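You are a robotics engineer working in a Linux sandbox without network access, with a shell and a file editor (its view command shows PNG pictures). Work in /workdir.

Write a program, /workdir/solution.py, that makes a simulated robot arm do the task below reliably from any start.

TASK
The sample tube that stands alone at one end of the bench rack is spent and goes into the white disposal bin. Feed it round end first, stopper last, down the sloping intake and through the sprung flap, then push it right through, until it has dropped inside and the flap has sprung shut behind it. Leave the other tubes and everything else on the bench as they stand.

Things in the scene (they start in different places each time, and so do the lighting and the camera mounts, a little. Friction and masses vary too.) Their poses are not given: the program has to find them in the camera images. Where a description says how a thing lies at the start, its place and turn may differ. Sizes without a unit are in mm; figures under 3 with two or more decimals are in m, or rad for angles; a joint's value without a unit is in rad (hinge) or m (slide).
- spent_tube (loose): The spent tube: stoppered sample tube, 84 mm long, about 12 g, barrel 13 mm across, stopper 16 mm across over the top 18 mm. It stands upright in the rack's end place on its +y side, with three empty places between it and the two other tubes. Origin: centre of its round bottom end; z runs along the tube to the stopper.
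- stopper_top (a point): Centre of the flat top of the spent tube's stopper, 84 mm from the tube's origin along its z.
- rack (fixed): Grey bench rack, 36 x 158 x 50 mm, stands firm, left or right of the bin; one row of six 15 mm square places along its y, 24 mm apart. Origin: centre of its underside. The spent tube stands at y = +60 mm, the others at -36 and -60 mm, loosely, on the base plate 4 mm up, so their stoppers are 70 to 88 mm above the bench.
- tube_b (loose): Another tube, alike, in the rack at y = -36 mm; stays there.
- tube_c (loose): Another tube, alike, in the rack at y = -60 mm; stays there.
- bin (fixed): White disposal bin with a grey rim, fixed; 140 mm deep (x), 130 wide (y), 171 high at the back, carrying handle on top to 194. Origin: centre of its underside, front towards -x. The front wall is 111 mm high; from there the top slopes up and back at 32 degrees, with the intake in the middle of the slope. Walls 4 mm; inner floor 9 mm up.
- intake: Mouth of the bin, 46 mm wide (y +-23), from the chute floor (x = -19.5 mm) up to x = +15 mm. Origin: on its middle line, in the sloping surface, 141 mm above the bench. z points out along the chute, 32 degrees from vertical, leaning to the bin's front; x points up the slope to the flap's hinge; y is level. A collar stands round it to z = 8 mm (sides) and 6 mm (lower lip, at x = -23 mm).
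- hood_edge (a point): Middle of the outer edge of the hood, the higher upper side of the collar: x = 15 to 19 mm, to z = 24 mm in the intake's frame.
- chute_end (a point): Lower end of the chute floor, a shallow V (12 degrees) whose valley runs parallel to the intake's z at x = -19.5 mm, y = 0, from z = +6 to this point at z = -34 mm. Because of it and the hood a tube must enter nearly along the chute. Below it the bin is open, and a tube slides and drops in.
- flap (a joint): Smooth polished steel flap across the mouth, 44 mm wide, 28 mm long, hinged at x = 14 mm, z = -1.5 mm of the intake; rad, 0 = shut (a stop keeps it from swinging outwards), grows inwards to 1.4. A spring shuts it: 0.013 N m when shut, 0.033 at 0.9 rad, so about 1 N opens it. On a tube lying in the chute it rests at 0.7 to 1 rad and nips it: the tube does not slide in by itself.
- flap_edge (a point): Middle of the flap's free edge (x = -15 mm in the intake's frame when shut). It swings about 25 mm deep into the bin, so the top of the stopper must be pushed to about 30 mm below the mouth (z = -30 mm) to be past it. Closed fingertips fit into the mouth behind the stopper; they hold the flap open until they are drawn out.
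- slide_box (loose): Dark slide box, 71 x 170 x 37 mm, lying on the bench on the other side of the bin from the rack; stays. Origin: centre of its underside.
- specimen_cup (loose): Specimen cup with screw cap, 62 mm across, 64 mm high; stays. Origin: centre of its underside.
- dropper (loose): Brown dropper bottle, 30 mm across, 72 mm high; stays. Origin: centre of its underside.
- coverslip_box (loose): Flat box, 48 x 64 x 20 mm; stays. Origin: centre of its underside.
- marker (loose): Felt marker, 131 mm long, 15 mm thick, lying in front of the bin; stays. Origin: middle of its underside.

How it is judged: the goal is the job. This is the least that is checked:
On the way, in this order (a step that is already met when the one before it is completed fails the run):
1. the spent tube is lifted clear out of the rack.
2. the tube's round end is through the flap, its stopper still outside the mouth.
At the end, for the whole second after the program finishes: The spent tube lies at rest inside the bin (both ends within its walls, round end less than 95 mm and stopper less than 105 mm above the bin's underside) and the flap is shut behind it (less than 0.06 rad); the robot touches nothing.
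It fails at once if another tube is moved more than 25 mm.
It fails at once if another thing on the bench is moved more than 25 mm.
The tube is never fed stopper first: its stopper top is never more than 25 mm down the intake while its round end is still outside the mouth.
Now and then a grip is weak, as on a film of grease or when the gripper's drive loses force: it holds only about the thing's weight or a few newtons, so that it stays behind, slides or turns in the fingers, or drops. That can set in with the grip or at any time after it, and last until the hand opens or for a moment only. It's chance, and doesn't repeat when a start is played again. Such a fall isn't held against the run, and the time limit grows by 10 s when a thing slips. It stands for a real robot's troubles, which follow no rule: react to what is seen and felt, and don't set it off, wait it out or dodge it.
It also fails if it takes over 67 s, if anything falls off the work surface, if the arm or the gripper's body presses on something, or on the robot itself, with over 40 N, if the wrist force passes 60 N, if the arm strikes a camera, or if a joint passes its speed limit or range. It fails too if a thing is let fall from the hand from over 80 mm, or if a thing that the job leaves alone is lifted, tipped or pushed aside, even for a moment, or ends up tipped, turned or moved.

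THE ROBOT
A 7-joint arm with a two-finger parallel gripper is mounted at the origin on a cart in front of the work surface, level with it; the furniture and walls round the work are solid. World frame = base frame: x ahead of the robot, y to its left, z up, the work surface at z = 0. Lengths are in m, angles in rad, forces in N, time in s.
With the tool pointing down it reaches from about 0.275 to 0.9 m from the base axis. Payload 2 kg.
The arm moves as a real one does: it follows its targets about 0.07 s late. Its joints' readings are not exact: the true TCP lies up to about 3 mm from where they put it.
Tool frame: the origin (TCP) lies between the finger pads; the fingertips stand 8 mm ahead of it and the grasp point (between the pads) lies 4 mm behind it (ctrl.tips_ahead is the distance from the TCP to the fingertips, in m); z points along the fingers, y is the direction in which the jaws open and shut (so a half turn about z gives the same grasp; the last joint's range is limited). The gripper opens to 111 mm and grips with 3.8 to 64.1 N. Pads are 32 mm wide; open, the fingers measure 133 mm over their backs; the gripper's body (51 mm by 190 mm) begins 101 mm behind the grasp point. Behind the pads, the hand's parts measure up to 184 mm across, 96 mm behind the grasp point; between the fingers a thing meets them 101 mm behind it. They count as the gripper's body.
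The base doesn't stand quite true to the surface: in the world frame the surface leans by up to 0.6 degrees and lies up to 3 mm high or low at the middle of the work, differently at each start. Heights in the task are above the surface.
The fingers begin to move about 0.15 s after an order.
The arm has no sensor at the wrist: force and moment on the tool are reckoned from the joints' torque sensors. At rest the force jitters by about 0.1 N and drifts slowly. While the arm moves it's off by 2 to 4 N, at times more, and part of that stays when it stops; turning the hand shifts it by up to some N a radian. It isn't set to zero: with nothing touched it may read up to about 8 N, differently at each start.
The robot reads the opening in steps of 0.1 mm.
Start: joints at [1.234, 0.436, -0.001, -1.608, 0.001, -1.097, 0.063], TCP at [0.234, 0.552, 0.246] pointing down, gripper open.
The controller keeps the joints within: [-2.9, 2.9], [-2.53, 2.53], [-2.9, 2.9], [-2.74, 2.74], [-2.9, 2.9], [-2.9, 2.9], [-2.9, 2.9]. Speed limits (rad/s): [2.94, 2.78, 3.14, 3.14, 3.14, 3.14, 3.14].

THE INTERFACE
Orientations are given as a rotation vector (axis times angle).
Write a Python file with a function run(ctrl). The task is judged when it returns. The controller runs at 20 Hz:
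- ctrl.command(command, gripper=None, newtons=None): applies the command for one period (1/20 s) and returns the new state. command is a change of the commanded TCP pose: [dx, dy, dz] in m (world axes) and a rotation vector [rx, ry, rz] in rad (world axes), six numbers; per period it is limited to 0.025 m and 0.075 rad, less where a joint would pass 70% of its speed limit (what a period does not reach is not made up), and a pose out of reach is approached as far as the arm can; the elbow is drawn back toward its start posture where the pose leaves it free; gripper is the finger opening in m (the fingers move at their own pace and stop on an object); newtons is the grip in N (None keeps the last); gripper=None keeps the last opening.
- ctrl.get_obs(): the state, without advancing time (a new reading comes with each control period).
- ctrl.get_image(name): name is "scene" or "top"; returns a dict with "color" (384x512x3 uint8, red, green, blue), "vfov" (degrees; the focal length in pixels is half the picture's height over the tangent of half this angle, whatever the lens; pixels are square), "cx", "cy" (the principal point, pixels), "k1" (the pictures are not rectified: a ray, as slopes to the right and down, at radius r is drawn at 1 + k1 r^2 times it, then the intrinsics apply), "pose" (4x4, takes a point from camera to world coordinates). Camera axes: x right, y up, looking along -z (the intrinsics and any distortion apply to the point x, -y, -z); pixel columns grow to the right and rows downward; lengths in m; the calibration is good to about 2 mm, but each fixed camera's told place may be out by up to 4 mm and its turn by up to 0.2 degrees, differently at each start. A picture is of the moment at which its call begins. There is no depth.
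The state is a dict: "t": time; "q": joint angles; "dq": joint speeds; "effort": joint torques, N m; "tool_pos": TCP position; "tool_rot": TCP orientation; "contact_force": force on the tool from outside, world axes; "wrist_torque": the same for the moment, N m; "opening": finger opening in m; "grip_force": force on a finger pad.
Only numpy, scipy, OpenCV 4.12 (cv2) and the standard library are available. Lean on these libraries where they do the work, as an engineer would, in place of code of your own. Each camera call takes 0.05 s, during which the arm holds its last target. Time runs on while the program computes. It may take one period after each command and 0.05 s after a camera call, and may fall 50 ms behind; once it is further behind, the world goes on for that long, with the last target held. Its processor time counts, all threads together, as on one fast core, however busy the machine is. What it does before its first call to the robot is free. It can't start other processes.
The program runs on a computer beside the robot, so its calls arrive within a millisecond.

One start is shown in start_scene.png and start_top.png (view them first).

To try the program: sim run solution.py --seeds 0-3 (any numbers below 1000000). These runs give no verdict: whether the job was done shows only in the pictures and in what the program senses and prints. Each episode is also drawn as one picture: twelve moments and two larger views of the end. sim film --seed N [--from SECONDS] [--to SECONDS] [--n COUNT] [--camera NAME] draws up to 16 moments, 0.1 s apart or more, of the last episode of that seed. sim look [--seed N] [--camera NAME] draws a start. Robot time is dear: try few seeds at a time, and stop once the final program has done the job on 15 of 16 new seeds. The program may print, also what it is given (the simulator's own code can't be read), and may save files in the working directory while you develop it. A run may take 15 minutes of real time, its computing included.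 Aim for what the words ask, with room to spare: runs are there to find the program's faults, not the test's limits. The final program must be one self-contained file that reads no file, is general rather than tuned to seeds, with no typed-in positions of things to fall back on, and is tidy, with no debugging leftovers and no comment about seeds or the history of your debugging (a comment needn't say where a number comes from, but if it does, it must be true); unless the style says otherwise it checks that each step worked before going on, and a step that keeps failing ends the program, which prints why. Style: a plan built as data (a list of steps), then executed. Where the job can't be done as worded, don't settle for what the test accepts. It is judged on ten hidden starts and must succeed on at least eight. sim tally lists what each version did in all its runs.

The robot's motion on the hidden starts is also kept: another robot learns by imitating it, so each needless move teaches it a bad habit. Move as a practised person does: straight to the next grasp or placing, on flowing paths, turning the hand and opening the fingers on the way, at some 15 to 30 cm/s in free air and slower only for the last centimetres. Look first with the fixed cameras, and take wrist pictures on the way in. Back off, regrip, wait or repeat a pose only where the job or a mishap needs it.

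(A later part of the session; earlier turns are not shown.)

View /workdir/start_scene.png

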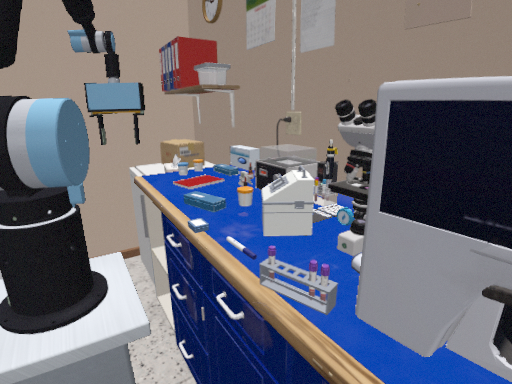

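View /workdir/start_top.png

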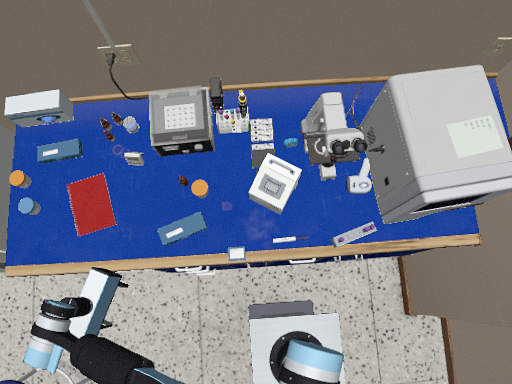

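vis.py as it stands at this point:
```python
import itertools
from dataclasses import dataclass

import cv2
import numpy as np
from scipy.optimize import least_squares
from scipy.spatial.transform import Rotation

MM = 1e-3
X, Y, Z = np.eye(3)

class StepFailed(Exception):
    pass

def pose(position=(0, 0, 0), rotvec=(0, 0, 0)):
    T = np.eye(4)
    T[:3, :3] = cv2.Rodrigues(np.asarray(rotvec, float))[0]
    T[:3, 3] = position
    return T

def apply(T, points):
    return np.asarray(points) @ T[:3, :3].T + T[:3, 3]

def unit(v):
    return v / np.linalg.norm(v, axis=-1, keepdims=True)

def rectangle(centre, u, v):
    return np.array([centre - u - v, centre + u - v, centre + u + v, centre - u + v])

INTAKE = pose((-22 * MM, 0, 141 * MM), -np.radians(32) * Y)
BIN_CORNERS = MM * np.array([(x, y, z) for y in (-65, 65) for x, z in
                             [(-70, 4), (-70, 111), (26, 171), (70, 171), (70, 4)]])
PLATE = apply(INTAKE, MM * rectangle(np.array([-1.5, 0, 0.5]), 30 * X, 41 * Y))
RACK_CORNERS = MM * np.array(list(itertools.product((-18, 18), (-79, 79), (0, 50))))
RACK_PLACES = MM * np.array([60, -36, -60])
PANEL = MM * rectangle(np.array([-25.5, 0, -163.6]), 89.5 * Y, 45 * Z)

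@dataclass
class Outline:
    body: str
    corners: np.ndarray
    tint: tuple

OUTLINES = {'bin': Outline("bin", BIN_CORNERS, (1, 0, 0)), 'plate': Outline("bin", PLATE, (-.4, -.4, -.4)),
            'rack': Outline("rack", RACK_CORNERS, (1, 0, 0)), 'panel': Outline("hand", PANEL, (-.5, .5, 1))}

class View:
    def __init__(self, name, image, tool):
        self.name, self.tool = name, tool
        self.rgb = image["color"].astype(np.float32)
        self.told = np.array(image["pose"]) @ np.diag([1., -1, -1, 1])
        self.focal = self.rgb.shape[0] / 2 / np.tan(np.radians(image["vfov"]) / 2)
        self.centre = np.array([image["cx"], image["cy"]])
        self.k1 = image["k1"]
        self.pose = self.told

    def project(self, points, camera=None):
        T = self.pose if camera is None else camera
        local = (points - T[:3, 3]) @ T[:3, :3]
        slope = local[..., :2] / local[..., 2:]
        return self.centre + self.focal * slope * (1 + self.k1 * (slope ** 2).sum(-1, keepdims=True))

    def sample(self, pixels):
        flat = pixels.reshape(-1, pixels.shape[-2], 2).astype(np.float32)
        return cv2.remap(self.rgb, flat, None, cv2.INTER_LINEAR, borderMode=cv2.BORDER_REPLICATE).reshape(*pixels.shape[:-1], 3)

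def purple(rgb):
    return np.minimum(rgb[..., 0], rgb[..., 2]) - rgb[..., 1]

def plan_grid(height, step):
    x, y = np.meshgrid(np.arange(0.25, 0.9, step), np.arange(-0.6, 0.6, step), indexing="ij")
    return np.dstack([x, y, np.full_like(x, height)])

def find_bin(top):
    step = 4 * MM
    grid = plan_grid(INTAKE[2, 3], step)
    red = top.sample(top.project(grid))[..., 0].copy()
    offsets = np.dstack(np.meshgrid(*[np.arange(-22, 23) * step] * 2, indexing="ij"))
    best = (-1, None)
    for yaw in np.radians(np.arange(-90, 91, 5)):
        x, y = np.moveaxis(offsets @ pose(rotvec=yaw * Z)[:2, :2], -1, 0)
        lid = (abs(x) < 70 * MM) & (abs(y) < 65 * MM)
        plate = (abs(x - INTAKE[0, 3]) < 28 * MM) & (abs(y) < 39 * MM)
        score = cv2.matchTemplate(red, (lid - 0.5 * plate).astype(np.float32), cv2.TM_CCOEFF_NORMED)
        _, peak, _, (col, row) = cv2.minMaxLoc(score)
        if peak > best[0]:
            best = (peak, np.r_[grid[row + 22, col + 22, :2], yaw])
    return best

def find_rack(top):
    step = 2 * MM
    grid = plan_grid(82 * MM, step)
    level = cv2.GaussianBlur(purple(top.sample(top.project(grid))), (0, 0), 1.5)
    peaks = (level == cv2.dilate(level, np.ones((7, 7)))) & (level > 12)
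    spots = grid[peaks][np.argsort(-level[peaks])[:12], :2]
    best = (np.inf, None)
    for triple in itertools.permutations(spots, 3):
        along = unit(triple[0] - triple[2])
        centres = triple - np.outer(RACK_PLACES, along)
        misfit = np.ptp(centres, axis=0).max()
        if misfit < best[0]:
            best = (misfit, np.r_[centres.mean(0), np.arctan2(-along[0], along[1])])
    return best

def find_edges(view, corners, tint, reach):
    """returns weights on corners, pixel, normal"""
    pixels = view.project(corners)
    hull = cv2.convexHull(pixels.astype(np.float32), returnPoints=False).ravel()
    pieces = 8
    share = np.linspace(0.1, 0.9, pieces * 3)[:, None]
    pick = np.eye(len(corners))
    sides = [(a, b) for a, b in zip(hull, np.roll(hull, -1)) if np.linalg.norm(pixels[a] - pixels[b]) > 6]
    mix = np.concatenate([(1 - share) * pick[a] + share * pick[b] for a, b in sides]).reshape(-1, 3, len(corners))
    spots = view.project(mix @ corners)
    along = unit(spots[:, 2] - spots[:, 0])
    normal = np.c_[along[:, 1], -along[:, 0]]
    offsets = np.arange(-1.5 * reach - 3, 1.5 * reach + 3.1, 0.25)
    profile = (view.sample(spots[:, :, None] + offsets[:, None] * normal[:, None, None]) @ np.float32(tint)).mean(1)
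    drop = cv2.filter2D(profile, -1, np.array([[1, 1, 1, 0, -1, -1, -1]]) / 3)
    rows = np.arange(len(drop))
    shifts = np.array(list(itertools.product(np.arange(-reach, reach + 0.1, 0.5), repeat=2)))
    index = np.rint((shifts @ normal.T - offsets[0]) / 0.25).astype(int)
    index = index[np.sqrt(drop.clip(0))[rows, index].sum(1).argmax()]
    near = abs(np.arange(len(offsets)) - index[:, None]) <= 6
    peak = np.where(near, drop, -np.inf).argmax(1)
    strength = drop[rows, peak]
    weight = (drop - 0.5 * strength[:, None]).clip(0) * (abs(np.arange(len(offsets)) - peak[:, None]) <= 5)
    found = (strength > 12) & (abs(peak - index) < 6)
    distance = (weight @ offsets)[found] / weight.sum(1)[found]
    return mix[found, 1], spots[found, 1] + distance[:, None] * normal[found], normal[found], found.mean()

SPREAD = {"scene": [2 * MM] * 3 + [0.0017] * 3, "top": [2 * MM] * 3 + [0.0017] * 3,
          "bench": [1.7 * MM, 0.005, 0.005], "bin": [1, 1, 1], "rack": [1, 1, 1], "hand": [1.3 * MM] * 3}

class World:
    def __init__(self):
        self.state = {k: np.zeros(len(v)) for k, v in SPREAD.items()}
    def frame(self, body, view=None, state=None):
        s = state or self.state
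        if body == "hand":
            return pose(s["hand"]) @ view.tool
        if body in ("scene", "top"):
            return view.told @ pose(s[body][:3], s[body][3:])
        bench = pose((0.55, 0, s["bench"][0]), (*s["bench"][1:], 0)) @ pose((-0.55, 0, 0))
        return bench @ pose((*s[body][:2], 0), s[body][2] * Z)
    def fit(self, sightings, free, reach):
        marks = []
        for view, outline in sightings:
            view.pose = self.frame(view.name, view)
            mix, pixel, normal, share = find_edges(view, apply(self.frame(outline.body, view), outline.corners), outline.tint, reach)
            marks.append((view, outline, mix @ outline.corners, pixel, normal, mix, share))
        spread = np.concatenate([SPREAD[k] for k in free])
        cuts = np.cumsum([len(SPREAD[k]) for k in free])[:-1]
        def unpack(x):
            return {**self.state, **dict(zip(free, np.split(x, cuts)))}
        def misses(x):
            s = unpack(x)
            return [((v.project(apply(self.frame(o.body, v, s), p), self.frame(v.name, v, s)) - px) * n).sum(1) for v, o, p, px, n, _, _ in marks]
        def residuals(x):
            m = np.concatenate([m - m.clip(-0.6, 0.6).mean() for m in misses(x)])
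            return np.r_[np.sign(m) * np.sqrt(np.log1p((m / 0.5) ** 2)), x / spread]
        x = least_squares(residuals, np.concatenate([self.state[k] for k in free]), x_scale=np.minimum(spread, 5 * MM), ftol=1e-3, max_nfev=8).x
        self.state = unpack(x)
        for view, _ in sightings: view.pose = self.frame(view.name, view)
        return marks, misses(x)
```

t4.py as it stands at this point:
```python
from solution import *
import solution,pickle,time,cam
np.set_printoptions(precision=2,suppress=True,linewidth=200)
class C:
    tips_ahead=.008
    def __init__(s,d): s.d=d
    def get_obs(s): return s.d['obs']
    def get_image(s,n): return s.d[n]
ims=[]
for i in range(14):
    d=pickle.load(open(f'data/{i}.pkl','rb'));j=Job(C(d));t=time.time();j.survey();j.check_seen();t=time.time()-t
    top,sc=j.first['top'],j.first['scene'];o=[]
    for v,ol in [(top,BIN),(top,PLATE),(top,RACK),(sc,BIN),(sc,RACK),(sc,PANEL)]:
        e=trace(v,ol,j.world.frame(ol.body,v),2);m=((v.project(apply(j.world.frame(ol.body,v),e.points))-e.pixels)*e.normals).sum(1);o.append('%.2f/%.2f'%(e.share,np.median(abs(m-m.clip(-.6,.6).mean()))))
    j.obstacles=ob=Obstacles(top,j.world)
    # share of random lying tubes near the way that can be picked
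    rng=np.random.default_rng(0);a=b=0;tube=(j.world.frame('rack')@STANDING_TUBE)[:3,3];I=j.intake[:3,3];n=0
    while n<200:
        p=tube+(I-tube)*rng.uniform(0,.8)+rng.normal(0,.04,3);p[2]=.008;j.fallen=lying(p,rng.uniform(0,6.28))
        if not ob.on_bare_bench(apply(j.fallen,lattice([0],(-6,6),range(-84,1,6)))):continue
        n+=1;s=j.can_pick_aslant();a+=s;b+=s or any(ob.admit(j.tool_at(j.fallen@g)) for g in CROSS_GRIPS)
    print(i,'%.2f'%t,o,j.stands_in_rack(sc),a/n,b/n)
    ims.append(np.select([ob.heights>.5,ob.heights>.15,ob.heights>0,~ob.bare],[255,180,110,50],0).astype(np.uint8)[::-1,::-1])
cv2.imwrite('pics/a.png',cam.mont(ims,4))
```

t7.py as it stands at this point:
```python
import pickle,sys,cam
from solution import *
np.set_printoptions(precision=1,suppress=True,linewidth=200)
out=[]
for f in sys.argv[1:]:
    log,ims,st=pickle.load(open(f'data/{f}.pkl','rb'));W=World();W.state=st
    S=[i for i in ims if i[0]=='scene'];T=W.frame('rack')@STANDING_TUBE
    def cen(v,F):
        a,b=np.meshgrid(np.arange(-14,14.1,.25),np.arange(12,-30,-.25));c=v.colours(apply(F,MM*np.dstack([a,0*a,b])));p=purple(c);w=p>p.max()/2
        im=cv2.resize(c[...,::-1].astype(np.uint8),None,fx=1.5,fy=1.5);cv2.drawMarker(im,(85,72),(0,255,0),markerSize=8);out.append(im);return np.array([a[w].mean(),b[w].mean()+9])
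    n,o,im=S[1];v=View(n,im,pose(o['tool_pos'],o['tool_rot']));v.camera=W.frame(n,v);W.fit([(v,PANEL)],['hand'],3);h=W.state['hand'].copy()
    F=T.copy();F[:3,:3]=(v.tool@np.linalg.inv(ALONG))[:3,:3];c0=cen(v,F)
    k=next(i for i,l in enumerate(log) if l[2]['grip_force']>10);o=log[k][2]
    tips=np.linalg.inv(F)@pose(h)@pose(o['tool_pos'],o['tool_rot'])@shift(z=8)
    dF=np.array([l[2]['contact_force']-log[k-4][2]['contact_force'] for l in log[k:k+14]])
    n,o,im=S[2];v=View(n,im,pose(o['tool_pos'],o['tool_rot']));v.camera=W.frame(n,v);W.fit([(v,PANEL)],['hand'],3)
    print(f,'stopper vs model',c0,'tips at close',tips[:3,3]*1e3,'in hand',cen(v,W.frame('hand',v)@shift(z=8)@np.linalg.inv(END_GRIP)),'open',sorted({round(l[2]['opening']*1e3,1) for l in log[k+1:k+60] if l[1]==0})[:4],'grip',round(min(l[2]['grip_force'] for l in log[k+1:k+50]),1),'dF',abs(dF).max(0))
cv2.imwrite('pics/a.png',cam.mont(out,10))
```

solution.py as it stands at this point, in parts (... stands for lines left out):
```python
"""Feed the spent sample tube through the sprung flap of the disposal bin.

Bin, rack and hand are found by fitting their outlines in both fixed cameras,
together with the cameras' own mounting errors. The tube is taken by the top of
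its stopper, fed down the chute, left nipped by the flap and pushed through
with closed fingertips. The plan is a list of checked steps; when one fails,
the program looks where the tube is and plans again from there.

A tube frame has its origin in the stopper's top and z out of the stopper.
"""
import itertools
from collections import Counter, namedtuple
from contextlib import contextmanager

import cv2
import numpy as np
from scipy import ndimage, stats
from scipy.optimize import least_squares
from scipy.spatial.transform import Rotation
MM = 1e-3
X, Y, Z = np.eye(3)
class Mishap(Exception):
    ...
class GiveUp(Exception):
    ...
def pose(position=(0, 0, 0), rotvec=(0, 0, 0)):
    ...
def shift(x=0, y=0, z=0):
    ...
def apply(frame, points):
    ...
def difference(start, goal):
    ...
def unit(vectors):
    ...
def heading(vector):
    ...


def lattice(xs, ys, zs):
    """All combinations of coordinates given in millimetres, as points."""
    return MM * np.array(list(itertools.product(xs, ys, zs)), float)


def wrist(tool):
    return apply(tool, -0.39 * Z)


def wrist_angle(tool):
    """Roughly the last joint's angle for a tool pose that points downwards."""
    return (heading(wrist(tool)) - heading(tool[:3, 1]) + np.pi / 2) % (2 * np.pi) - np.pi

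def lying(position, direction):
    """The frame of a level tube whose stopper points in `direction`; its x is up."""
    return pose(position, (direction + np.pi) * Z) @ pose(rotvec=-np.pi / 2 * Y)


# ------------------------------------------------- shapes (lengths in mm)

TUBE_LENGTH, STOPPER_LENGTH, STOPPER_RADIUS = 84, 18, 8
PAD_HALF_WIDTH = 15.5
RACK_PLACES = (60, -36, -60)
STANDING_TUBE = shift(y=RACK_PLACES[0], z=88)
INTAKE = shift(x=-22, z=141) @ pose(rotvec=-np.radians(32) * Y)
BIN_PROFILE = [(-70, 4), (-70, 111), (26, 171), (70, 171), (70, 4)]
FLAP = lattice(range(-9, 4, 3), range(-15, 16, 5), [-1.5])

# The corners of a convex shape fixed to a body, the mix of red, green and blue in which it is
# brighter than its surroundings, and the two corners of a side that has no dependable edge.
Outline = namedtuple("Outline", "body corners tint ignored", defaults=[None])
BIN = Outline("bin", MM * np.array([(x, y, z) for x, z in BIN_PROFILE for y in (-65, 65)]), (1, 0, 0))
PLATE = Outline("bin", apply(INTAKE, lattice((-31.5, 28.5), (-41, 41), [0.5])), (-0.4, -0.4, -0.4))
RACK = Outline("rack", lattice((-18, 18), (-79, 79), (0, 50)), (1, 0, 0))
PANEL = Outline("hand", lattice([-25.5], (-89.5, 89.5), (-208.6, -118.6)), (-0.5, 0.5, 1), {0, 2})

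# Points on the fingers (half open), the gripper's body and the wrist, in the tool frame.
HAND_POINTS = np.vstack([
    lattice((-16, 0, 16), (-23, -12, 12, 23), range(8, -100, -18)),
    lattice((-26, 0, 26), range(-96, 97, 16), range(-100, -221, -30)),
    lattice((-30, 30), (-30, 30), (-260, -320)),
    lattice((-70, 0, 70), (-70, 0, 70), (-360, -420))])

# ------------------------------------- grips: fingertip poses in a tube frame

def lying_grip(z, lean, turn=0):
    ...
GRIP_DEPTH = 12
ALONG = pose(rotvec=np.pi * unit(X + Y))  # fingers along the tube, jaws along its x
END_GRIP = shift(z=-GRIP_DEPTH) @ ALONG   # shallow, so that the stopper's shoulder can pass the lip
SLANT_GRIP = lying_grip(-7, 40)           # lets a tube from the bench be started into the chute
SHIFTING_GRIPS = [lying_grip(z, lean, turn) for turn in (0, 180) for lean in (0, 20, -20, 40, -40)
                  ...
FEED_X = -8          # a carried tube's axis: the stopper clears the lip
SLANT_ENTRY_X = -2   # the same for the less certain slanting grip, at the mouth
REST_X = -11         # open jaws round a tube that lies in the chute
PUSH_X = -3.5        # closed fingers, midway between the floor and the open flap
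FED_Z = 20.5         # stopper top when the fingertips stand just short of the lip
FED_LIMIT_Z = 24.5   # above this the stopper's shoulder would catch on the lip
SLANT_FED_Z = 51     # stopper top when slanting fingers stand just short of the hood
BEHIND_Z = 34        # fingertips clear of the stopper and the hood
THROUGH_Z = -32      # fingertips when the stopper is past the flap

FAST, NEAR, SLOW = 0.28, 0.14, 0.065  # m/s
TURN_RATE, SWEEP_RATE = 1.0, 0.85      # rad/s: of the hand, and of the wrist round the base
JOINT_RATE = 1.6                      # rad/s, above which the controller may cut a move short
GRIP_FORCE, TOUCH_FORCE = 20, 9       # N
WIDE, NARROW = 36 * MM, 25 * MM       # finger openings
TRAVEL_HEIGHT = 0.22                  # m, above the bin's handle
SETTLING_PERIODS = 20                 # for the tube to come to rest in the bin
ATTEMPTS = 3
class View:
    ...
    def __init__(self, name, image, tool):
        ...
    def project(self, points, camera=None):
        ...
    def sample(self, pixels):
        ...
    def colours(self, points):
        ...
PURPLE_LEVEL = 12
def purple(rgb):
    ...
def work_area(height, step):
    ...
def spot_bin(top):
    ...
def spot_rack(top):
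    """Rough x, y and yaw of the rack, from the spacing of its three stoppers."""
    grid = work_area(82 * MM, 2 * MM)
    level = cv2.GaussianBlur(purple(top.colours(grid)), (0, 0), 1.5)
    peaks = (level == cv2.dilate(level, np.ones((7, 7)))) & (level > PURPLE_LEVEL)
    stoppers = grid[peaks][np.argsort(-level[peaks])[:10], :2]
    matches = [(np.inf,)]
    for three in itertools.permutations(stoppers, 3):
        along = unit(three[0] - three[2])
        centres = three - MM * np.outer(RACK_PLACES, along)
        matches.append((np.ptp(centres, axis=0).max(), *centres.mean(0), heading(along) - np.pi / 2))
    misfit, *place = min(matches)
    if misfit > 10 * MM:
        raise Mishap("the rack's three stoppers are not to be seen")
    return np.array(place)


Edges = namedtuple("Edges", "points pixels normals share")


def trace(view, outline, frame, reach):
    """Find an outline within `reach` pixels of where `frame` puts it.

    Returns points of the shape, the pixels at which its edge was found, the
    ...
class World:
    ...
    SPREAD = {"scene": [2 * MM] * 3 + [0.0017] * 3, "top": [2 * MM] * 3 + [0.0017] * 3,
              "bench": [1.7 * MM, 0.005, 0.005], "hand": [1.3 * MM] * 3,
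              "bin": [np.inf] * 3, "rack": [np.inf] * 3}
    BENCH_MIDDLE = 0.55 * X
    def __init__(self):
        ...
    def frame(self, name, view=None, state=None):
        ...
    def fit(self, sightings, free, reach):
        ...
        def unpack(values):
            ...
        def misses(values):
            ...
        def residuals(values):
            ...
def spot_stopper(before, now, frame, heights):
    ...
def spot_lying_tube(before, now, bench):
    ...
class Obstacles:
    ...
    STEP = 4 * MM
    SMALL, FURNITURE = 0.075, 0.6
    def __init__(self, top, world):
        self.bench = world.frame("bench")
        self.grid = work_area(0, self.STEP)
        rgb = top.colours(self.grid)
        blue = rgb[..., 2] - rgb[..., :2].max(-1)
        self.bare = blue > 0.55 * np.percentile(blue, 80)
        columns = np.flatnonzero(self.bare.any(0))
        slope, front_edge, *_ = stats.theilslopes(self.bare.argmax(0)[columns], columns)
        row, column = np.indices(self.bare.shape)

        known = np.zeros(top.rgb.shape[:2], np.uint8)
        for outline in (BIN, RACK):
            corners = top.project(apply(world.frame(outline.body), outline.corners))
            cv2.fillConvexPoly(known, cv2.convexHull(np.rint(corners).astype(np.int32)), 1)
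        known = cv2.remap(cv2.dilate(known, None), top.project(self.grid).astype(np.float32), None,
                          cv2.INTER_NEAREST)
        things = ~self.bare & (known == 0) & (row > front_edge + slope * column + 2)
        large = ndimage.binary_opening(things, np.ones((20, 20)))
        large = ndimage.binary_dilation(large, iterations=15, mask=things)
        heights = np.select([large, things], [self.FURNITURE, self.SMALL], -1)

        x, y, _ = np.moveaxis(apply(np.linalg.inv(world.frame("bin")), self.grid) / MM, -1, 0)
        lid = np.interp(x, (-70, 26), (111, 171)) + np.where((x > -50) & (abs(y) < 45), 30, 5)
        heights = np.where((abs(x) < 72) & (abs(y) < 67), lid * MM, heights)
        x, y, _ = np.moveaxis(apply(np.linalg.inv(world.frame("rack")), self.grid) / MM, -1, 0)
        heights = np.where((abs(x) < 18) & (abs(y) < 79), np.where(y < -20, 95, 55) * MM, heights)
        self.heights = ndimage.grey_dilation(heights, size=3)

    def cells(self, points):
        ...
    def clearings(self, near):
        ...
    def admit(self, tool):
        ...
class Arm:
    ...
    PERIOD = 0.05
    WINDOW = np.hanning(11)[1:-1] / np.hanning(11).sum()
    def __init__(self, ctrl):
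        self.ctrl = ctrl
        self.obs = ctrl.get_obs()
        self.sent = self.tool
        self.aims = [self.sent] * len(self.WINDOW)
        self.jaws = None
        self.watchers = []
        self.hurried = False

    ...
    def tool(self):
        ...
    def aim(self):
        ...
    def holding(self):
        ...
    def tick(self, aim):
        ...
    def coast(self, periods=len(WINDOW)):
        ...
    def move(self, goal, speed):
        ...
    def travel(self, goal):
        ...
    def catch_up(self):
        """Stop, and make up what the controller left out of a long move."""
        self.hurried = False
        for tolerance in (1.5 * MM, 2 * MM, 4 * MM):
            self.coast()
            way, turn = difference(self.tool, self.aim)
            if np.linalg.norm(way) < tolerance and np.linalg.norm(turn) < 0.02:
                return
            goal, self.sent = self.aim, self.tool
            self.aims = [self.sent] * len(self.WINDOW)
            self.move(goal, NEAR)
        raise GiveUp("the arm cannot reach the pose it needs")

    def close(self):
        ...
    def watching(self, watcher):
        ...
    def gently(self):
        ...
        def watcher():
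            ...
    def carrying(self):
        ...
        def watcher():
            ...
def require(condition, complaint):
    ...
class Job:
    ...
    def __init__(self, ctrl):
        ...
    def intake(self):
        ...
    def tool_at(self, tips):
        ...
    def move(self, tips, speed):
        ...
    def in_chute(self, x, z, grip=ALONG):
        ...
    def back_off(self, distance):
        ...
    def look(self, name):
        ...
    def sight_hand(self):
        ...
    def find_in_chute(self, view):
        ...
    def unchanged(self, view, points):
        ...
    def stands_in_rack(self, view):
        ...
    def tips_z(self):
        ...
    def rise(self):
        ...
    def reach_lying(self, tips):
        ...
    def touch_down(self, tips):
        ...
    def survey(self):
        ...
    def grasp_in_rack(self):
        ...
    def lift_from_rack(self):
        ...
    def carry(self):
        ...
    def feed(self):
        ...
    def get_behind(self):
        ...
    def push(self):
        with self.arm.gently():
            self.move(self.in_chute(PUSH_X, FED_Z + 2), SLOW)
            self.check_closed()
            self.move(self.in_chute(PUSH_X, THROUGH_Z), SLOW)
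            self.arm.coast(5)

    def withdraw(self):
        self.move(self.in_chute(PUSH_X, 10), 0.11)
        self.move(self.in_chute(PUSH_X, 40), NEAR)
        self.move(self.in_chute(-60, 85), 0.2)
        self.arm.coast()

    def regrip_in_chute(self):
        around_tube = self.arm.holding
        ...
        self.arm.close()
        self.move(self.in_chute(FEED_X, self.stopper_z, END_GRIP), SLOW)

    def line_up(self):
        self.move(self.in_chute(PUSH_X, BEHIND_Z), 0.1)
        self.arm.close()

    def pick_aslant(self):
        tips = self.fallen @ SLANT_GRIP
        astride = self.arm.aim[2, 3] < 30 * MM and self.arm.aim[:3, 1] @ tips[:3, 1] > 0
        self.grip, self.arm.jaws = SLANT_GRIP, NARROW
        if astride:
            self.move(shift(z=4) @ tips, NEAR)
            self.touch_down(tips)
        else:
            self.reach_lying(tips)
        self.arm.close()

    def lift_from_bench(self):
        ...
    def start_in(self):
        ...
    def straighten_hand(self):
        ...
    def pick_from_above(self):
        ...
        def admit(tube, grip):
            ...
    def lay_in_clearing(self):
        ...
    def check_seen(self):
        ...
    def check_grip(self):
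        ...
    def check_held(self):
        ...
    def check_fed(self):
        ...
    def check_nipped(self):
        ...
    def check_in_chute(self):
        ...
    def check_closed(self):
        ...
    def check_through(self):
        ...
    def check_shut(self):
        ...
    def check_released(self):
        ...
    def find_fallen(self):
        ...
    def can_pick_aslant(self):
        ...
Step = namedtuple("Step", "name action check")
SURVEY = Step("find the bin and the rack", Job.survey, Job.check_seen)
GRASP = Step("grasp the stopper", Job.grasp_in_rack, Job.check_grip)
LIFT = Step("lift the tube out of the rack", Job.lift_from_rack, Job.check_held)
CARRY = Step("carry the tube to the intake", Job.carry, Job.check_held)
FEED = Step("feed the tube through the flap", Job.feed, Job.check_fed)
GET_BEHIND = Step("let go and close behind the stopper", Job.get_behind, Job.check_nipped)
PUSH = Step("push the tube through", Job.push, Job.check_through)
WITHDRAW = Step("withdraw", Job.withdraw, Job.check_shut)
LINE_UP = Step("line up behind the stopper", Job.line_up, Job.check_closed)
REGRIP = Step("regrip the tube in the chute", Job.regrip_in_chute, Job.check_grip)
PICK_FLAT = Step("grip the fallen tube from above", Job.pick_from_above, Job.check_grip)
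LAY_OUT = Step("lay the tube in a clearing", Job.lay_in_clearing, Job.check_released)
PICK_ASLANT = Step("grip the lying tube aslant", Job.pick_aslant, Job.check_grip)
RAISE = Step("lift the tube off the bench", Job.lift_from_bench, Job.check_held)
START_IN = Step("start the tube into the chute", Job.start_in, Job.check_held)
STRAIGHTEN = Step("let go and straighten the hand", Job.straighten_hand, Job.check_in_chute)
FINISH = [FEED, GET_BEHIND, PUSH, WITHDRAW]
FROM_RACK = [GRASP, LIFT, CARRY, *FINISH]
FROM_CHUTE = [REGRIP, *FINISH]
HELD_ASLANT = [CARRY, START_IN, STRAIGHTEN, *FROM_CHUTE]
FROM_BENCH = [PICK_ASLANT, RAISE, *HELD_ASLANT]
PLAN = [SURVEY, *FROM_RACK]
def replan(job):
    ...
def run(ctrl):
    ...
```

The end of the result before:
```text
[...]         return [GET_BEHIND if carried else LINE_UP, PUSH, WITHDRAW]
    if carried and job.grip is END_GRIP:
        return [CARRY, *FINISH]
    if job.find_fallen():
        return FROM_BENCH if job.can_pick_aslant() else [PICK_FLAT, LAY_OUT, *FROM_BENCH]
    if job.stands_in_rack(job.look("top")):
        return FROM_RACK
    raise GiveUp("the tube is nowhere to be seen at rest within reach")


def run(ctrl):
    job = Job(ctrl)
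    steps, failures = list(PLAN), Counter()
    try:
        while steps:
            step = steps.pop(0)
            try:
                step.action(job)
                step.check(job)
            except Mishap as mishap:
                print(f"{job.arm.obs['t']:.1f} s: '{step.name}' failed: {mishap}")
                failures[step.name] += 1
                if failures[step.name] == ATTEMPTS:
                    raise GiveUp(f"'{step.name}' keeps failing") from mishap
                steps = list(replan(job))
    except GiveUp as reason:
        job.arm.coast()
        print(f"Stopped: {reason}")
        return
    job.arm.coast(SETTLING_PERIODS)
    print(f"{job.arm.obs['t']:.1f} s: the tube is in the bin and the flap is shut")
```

```bash
cd /workdir; cp solution.py prev.py; python3 - <<'E'
exec(open('ed.py').read())
between("    grid = work_area(82 * MM, 2 * MM)","Edges = named",'''    step = 2 * MM
    grid = work_area(82 * MM, step)
    level = cv2.GaussianBlur(purple(top.colours(grid)), (0, 0), 1.5)
    peaks = np.argwhere((level == cv2.dilate(level, np.ones((7, 7)))) & (level > PURPLE_LEVEL))
    yaws = np.radians(np.arange(-180, 180))
    along = np.c_[-np.sin(yaws), np.cos(yaws)]
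    places = MM * (np.array([*RACK_PLACES, 12]) - RACK_PLACES[0])  # three tubes and an empty place
    matches = [(0,)]
    for peak in peaks:
        seen = ndimage.map_coordinates(level, (peak + places[:, None, None] * along / step).T, order=1).T
        scores = seen[:3].min(0) - seen[3].clip(0)
        best = scores.argmax()
        centre = grid[tuple(peak)][:2] - RACK_PLACES[0] * MM * along[best]
        matches.append((scores[best], *centre, yaws[best]))
    score, *place = max(matches)
    if score < PURPLE_LEVEL:
        raise Mishap("the rack's three stoppers are not to be seen")
    return np.array(place)


''')
between("Bin, rack and hand are found","A tube frame has",'''Bin and rack are found by fitting their outlines in both fixed cameras, together
with the cameras' own mounting errors; the hand's blue panel, seen on the way,
ties the arm to them. The tube is taken by its stopper, fed down the chute, left
nipped by the flap and pushed through with closed fingertips. The plan is a list
of checked steps; when one fails, the program looks where the tube is and plans
again from there.

''')
rep("(-360, -420))])\n\n# ---","(-360, -420))])\n\n\n# ---")
rep("FAST, NEAR, SLOW = 0.28","# ------------------------------------------------------------------ settings\n\nFAST, NEAR, SLOW = 0.28")
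rep("1.0, 0.85      # rad/s","1.0, 0.85     # rad/s")
rep('''def wrist(tool):
''','''def wrist(tool):
    """The centre of the arm's wrist for a tool pose."""
''')
rep('''        known = np.zeros(top''','''        # Unknown things count as small unless they cover a large patch.
        known = np.zeros(top''')
rep('''        x, y, _ = np.moveaxis(apply(np.linalg.inv(world.frame("bin"))''','''        # The bin with its hood and handle, and the rack with the other tubes, have known heights.
        x, y, _ = np.moveaxis(apply(np.linalg.inv(world.frame("bin"))''')
rep('''    def withdraw(self):
''','''    def withdraw(self):
        """Draw the fingers out and uncover the flap for the top camera."""
''')
rep('''    def pick_aslant(self):
''','''    def pick_aslant(self):
        """Swing round the tube if the fingers already stand astride it, else come from above."""
''')
rep("        self.aims = [self.sent] * len(self.WINDOW)\n        self.jaws = None\n        self.watchers = []\n        self.hurried = False\n",
"        self.aims = [self.sent] * len(self.WINDOW)  # the latest poses before smoothing\n        self.jaws = None                            # the ordered opening\n        self.watchers = []\n        self.hurried = False                        # whether a joint has run fast\n")
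save()
E
cat > t9.py <<'E'
exec(open('t4.py').read().split('ims=[]')[0])
import glob,prev
S=[pickle.load(open(f'data/{i}.pkl','rb')) for i in range(14)]
for f in ('r1936','r1937','r1975','r1976'):
    log,ims,st=pickle.load(open(f'data/{f}.pkl','rb'));S.append({'obs':ims[0][1],'top':ims[0][2],'scene':ims[1][2]})
rng=np.random.default_rng(0)
for d in S:
    j=Job(C(d));j.survey();j.check_seen();k=prev.Job(C(d));k.survey();e=[]
    for gain,haze in ((.6,0),(1.25,0),(.65,60)):
        d2={n:dict(d[n],color=(d[n]['color']*gain*rng.uniform(.93,1.07,3)+haze+rng.normal(0,3,d[n]['color'].shape)).clip(0,255).astype(np.uint8)) for n in ('top','scene')};d2['obs']=d['obs']
        m=Job(C(d2))
        try: m.survey();m.check_seen();e.append('%.1f/%.1f'%(1e3*np.linalg.norm((m.intake-j.intake)[:3,3]),1e3*np.linalg.norm(((m.world.frame('rack')-j.world.frame('rack'))@STANDING_TUBE)[:3,3])))
        except Mishap as x: e.append(str(x))
    print((spot_rack(j.first['top'])-j.world.state['rack'])*[1e3,1e3,57],(j.world.state['rack']-k.world.state['rack'])*[1e3,1e3,57],e)
for f in ('r1897','r1899','r1976','r1600','r1599','r1603'):
    log,ims,st=pickle.load(open(f'data/{f}.pkl','rb'));print(f,[round(o['t'],1) for n,o,im in ims if n=='top'])
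E
OMP_NUM_THREADS=1 python3 t9.py; sim film --seed 12 --from 5.2 --to 8.2 --n 16 --camera scene
```

```text
[-1.04  0.75  0.44] [ 0.  0. -0.] ['0.1/0.1', '0.6/0.6', '0.0/0.2']
[ 0.09 -0.57  0.4 ] [0.   0.   0.01] ['0.2/0.1', '0.5/0.3', '0.2/0.2']
[-0.99  1.05 -0.3 ] [-0. -0. -0.] ['0.1/0.1', '0.5/0.5', '0.0/0.1']
[-0.22  2.44  0.7 ] [-0. -0.  0.] ['0.1/0.1', '0.3/0.2', '0.0/0.1']
[ 0.5   1.25 -0.91] [-0.  0.  0.] ['0.1/0.1', '0.2/0.1', '0.1/0.3']
[-1.39 -1.64 -1.11] [-0. -0. -0.] ['0.2/0.2', '0.6/0.5', '0.1/0.1']
[-0.34 -1.63 -0.48] [ 0.34  0.72 -0.05] ['0.1/0.2', '0.5/1.8', '0.0/0.1']
[-1.65 -1.13  0.  ] [ 0.01  0.   -0.  ] ['0.2/0.1', '0.3/0.2', '0.2/0.2']
[-1.78 -1.69  0.79] [-0.  0.  0.] ['0.1/0.2', '0.2/0.1', '0.2/0.3']
[ 0.56 -2.45  0.3 ] [ 0.01  0.01 -0.  ] ['0.1/0.1', '0.4/0.4', '0.1/0.0']
[-0.66 -0.81  0.15] [ 0.   -0.    0.01] ['0.1/0.1', '0.2/0.2', '0.1/0.2']
[-1.6  -0.04  0.05] [0.01 0.   0.  ] ['0.1/0.8', '0.1/0.1', '0.2/0.4']
[-0.69  2.33  0.68] [-0.01  0.    0.01] ['0.1/0.2', '0.3/0.2', '0.1/0.1']
[ 0.63  0.81 -0.02] [-0.01 -0.01  0.  ] ['0.1/0.1', '0.2/0.2', '0.1/0.1']
[-1.45 -2.73 -0.36] [-0.01 -0.    0.  ] ['0.1/0.3', '0.2/0.5', '0.0/0.4']
[-1.41 -3.26 -0.42] [ 0.    0.01 -0.  ] ['0.1/0.3', '0.7/0.7', '0.1/0.3']
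[ 0.34 -0.41 -0.23] [-0. -0. -0.] ['0.2/0.3', '0.7/0.6', '0.1/0.1']
[-1.62 -2.63 -0.69] [0. 0. 0.] ['0.4/0.5', '0.5/1.2', '0.3/0.3']
r1897 [0.0, 10.0, 10.3, 41.9, 42.9]
r1899 [0.0, 9.4, 9.7, 37.4, 38.5]
r1976 [0.0, 8.3, 8.6, 34.8, 35.8]
r1600 [0.0, 7.1, 7.4, 7.9]
r1599 [0.0, 8.4, 8.7, 9.2]
r1603 [0.0, 9.0, 9.3, 30.9]
picture: /workdir/pics/part_2_12.png
```

View /workdir/pics/part_2_12.png

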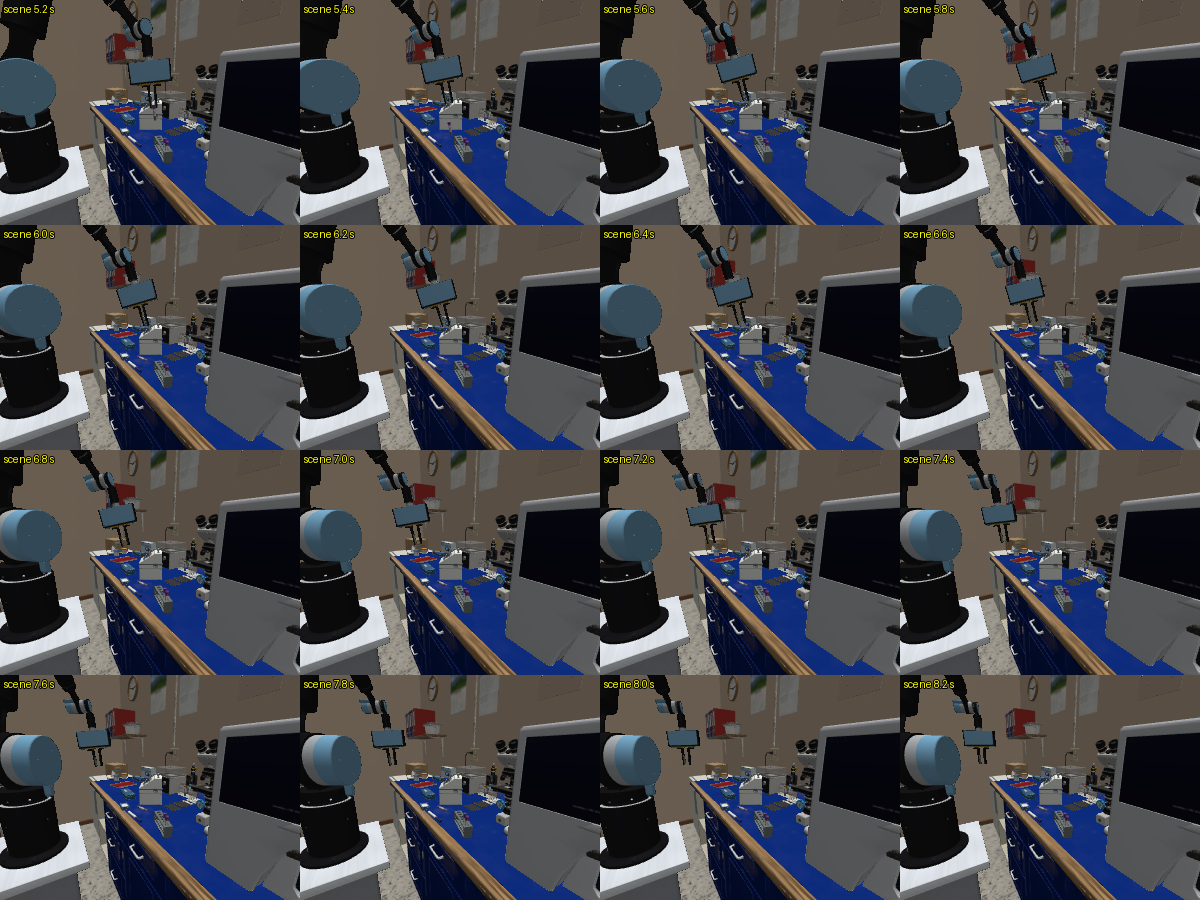

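```bash
cd /workdir; (cat solution.py rec.py f_drop.py; echo 'COND=lambda j,d: d[2]>0.0') > tA.py
(cat solution.py rec.py f_drop.py; echo 'COND=lambda j,d: np.hypot(d[0],d[1])>0.06') > tB.py
cat solution.py rec.py f_slide.py > tC.py
cat solution.py rec.py > tG.py; cat >> tG.py <<'E'
_ic=Job.in_chute;_rp=replan;_off=[-12]
Job.in_chute=lambda s,x,z,grip=ALONG:_ic(s,x+_off[0],z,grip)
def replan(j): _off[0]=0; return _rp(j)
E
sim run tA.py --seeds 18; sim run tC.py --seeds 1; sim run tG.py --seeds 19; sim run tB.py --seeds 20,21
```

```text
seed 18: ran (15.28 s, 0.13 s of it while the program computed)
  peaks (forces smoothed over 0.04 s; joint_speed as a share of its limit): {'wrist_N': 2.36, 'joint_speed': 0.2}
  printed:
       change top [0. 0. 0.]
    3.5 s: 'lift the tube out of the rack' failed: the tube slipped out of the fingers
       t=3.9 stopper None tips 142.0 hand [-0.2  0.1 -0. ]
       change scene [ 5.  9. 16.]
       t=9.1 stopper 23.3 tips 8.6 hand [-0.4  0.2 -0.4]
       t=9.9 stopper 24.1 tips 33.5 hand [-0.4  0.2 -0.4]
       t=12.8 stopper None tips 86.0 hand [-0.4  0.2 -0.4]
       change top [2. 3. 5.]
    13.9 s: the tube is in the bin and the flap is shut
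    /workdir/data/r2164.pkl
seed 18 drawn, picture: /workdir/pics/film_36_18.png
1 run
seed 1: ran (17.87 s, 0.17 s of it while the program computed)
  peaks (forces smoothed over 0.04 s; joint_speed as a share of its limit): {'wrist_N': 2.5, 'joint_speed': 0.34}
  printed:
       change top [0. 0. 0.]
       t=8.0 stopper 82.3 tips 8.9 hand [-1.3  0.7 -0.2]
    8.0 s: 'feed the tube through the flap' failed: the tube slid back in the fingers
       t=8.5 stopper 82.4 tips 8.9 hand [-1.3  0.7 -0.2]
       t=11.7 stopper 22.0 tips 8.7 hand [-1.2  0.6 -0.1]
       t=12.5 stopper 21.1 tips 33.6 hand [-1.2  0.6 -0.1]
       t=15.4 stopper None tips 86.0 hand [-1.2  0.6 -0.1]
       change top [1. 2. 3.]
    16.5 s: the tube is in the bin and the flap is shut
    /workdir/data/r2183.pkl
seed 1 drawn, picture: /workdir/pics/film_37_1.png
1 run
seed 19: ran (15.94 s, 0.14 s of it while the program computed)
  peaks (forces smoothed over 0.04 s; joint_speed as a share of its limit): {'wrist_N': 28.61, 'joint_speed': 0.26}
  printed:
       change top [0. 0. 0.]
    4.8 s: 'feed the tube through the flap' failed: the hand met 30 N of resistance
       t=5.3 stopper 93.3 tips 76.6 hand [-1.4  0.4 -0.2]
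       t=7.3 stopper 27.1 tips 10.7 hand [-1.4  0.5  0.1]
    7.3 s: 'feed the tube through the flap' failed: the tube slid back in the fingers
       t=7.8 stopper 26.1 tips 10.3 hand [-1.4  0.5  0.1]
       t=9.7 stopper 21.1 tips 8.4 hand [-1.3  0.5  0.1]
       t=10.5 stopper 20.7 tips 33.9 hand [-1.3  0.5  0.1]
       t=13.4 stopper None tips 86.1 hand [-1.3  0.5  0.1]
       change top [1. 2. 4.]
    14.5 s: the tube is in the bin and the flap is shut
    /workdir/data/r2202.pkl
seed 19 drawn, picture: /workdir/pics/film_38_19.png
1 run
seed 20: ran (37.8 s, 0.1 s of it while the program computed)
  peaks (forces smoothed over 0.04 s; joint_speed as a share of its limit): {'wrist_N': 2.75, 'joint_speed': 0.49}
  printed:
       change top [0. 0. 0.]
    4.0 s: 'carry the tube to the intake' failed: the tube slipped out of the fingers
       t=4.5 stopper None tips 131.4 hand [-0.1  0.   0.2]
       t=29.2 stopper 47.5 tips 77.3 hand [-1.2  0.5  0.4]
       t=31.6 stopper 20.6 tips 8.4 hand [-1.1  0.5  0.5]
       t=32.4 stopper 20.8 tips 33.8 hand [-1.1  0.5  0.5]
       t=35.3 stopper None tips 86.5 hand [-1.1  0.5  0.5]
       change top [4. 5. 7.]
    36.4 s: the tube is in the bin and the flap is shut
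    /workdir/data/r2225.pkl
seed 21: ran (38.43 s, 0.08 s of it while the program computed)
  peaks (forces smoothed over 0.04 s; joint_speed as a share of its limit): {'wrist_N': 10.46, 'joint_speed': 0.42}
  printed:
       change top [0. 0. 0.]
    4.1 s: 'carry the tube to the intake' failed: the tube slipped out of the fingers
       t=4.6 stopper None tips 138.4 hand [ 0.3 -0.1  0.5]
       t=27.4 stopper 52.1 tips 77.4 hand [-0.2  0.1  1.2]
       t=29.8 stopper 24.9 tips 8.3 hand [-0.2  0.1  1.2]
    29.8 s: 'feed the tube through the flap' failed: the tube slid back in the fingers
       t=30.3 stopper 26.2 tips 8.8 hand [-0.2  0.1  1.2]
       t=32.2 stopper 21.1 tips 8.5 hand [-0.2  0.2  1.3]
       t=33.0 stopper 20.1 tips 33.8 hand [-0.2  0.2  1.3]
       t=35.9 stopper None tips 86.2 hand [-0.2  0.2  1.3]
       change top [5. 6. 8.]
    37.0 s: the tube is in the bin and the flap is shut
    /workdir/data/r2228.pkl
seed 20 drawn, picture: /workdir/pics/film_40_20.png
seed 21 drawn, picture: /workdir/pics/film_40_21.png
2 run
```

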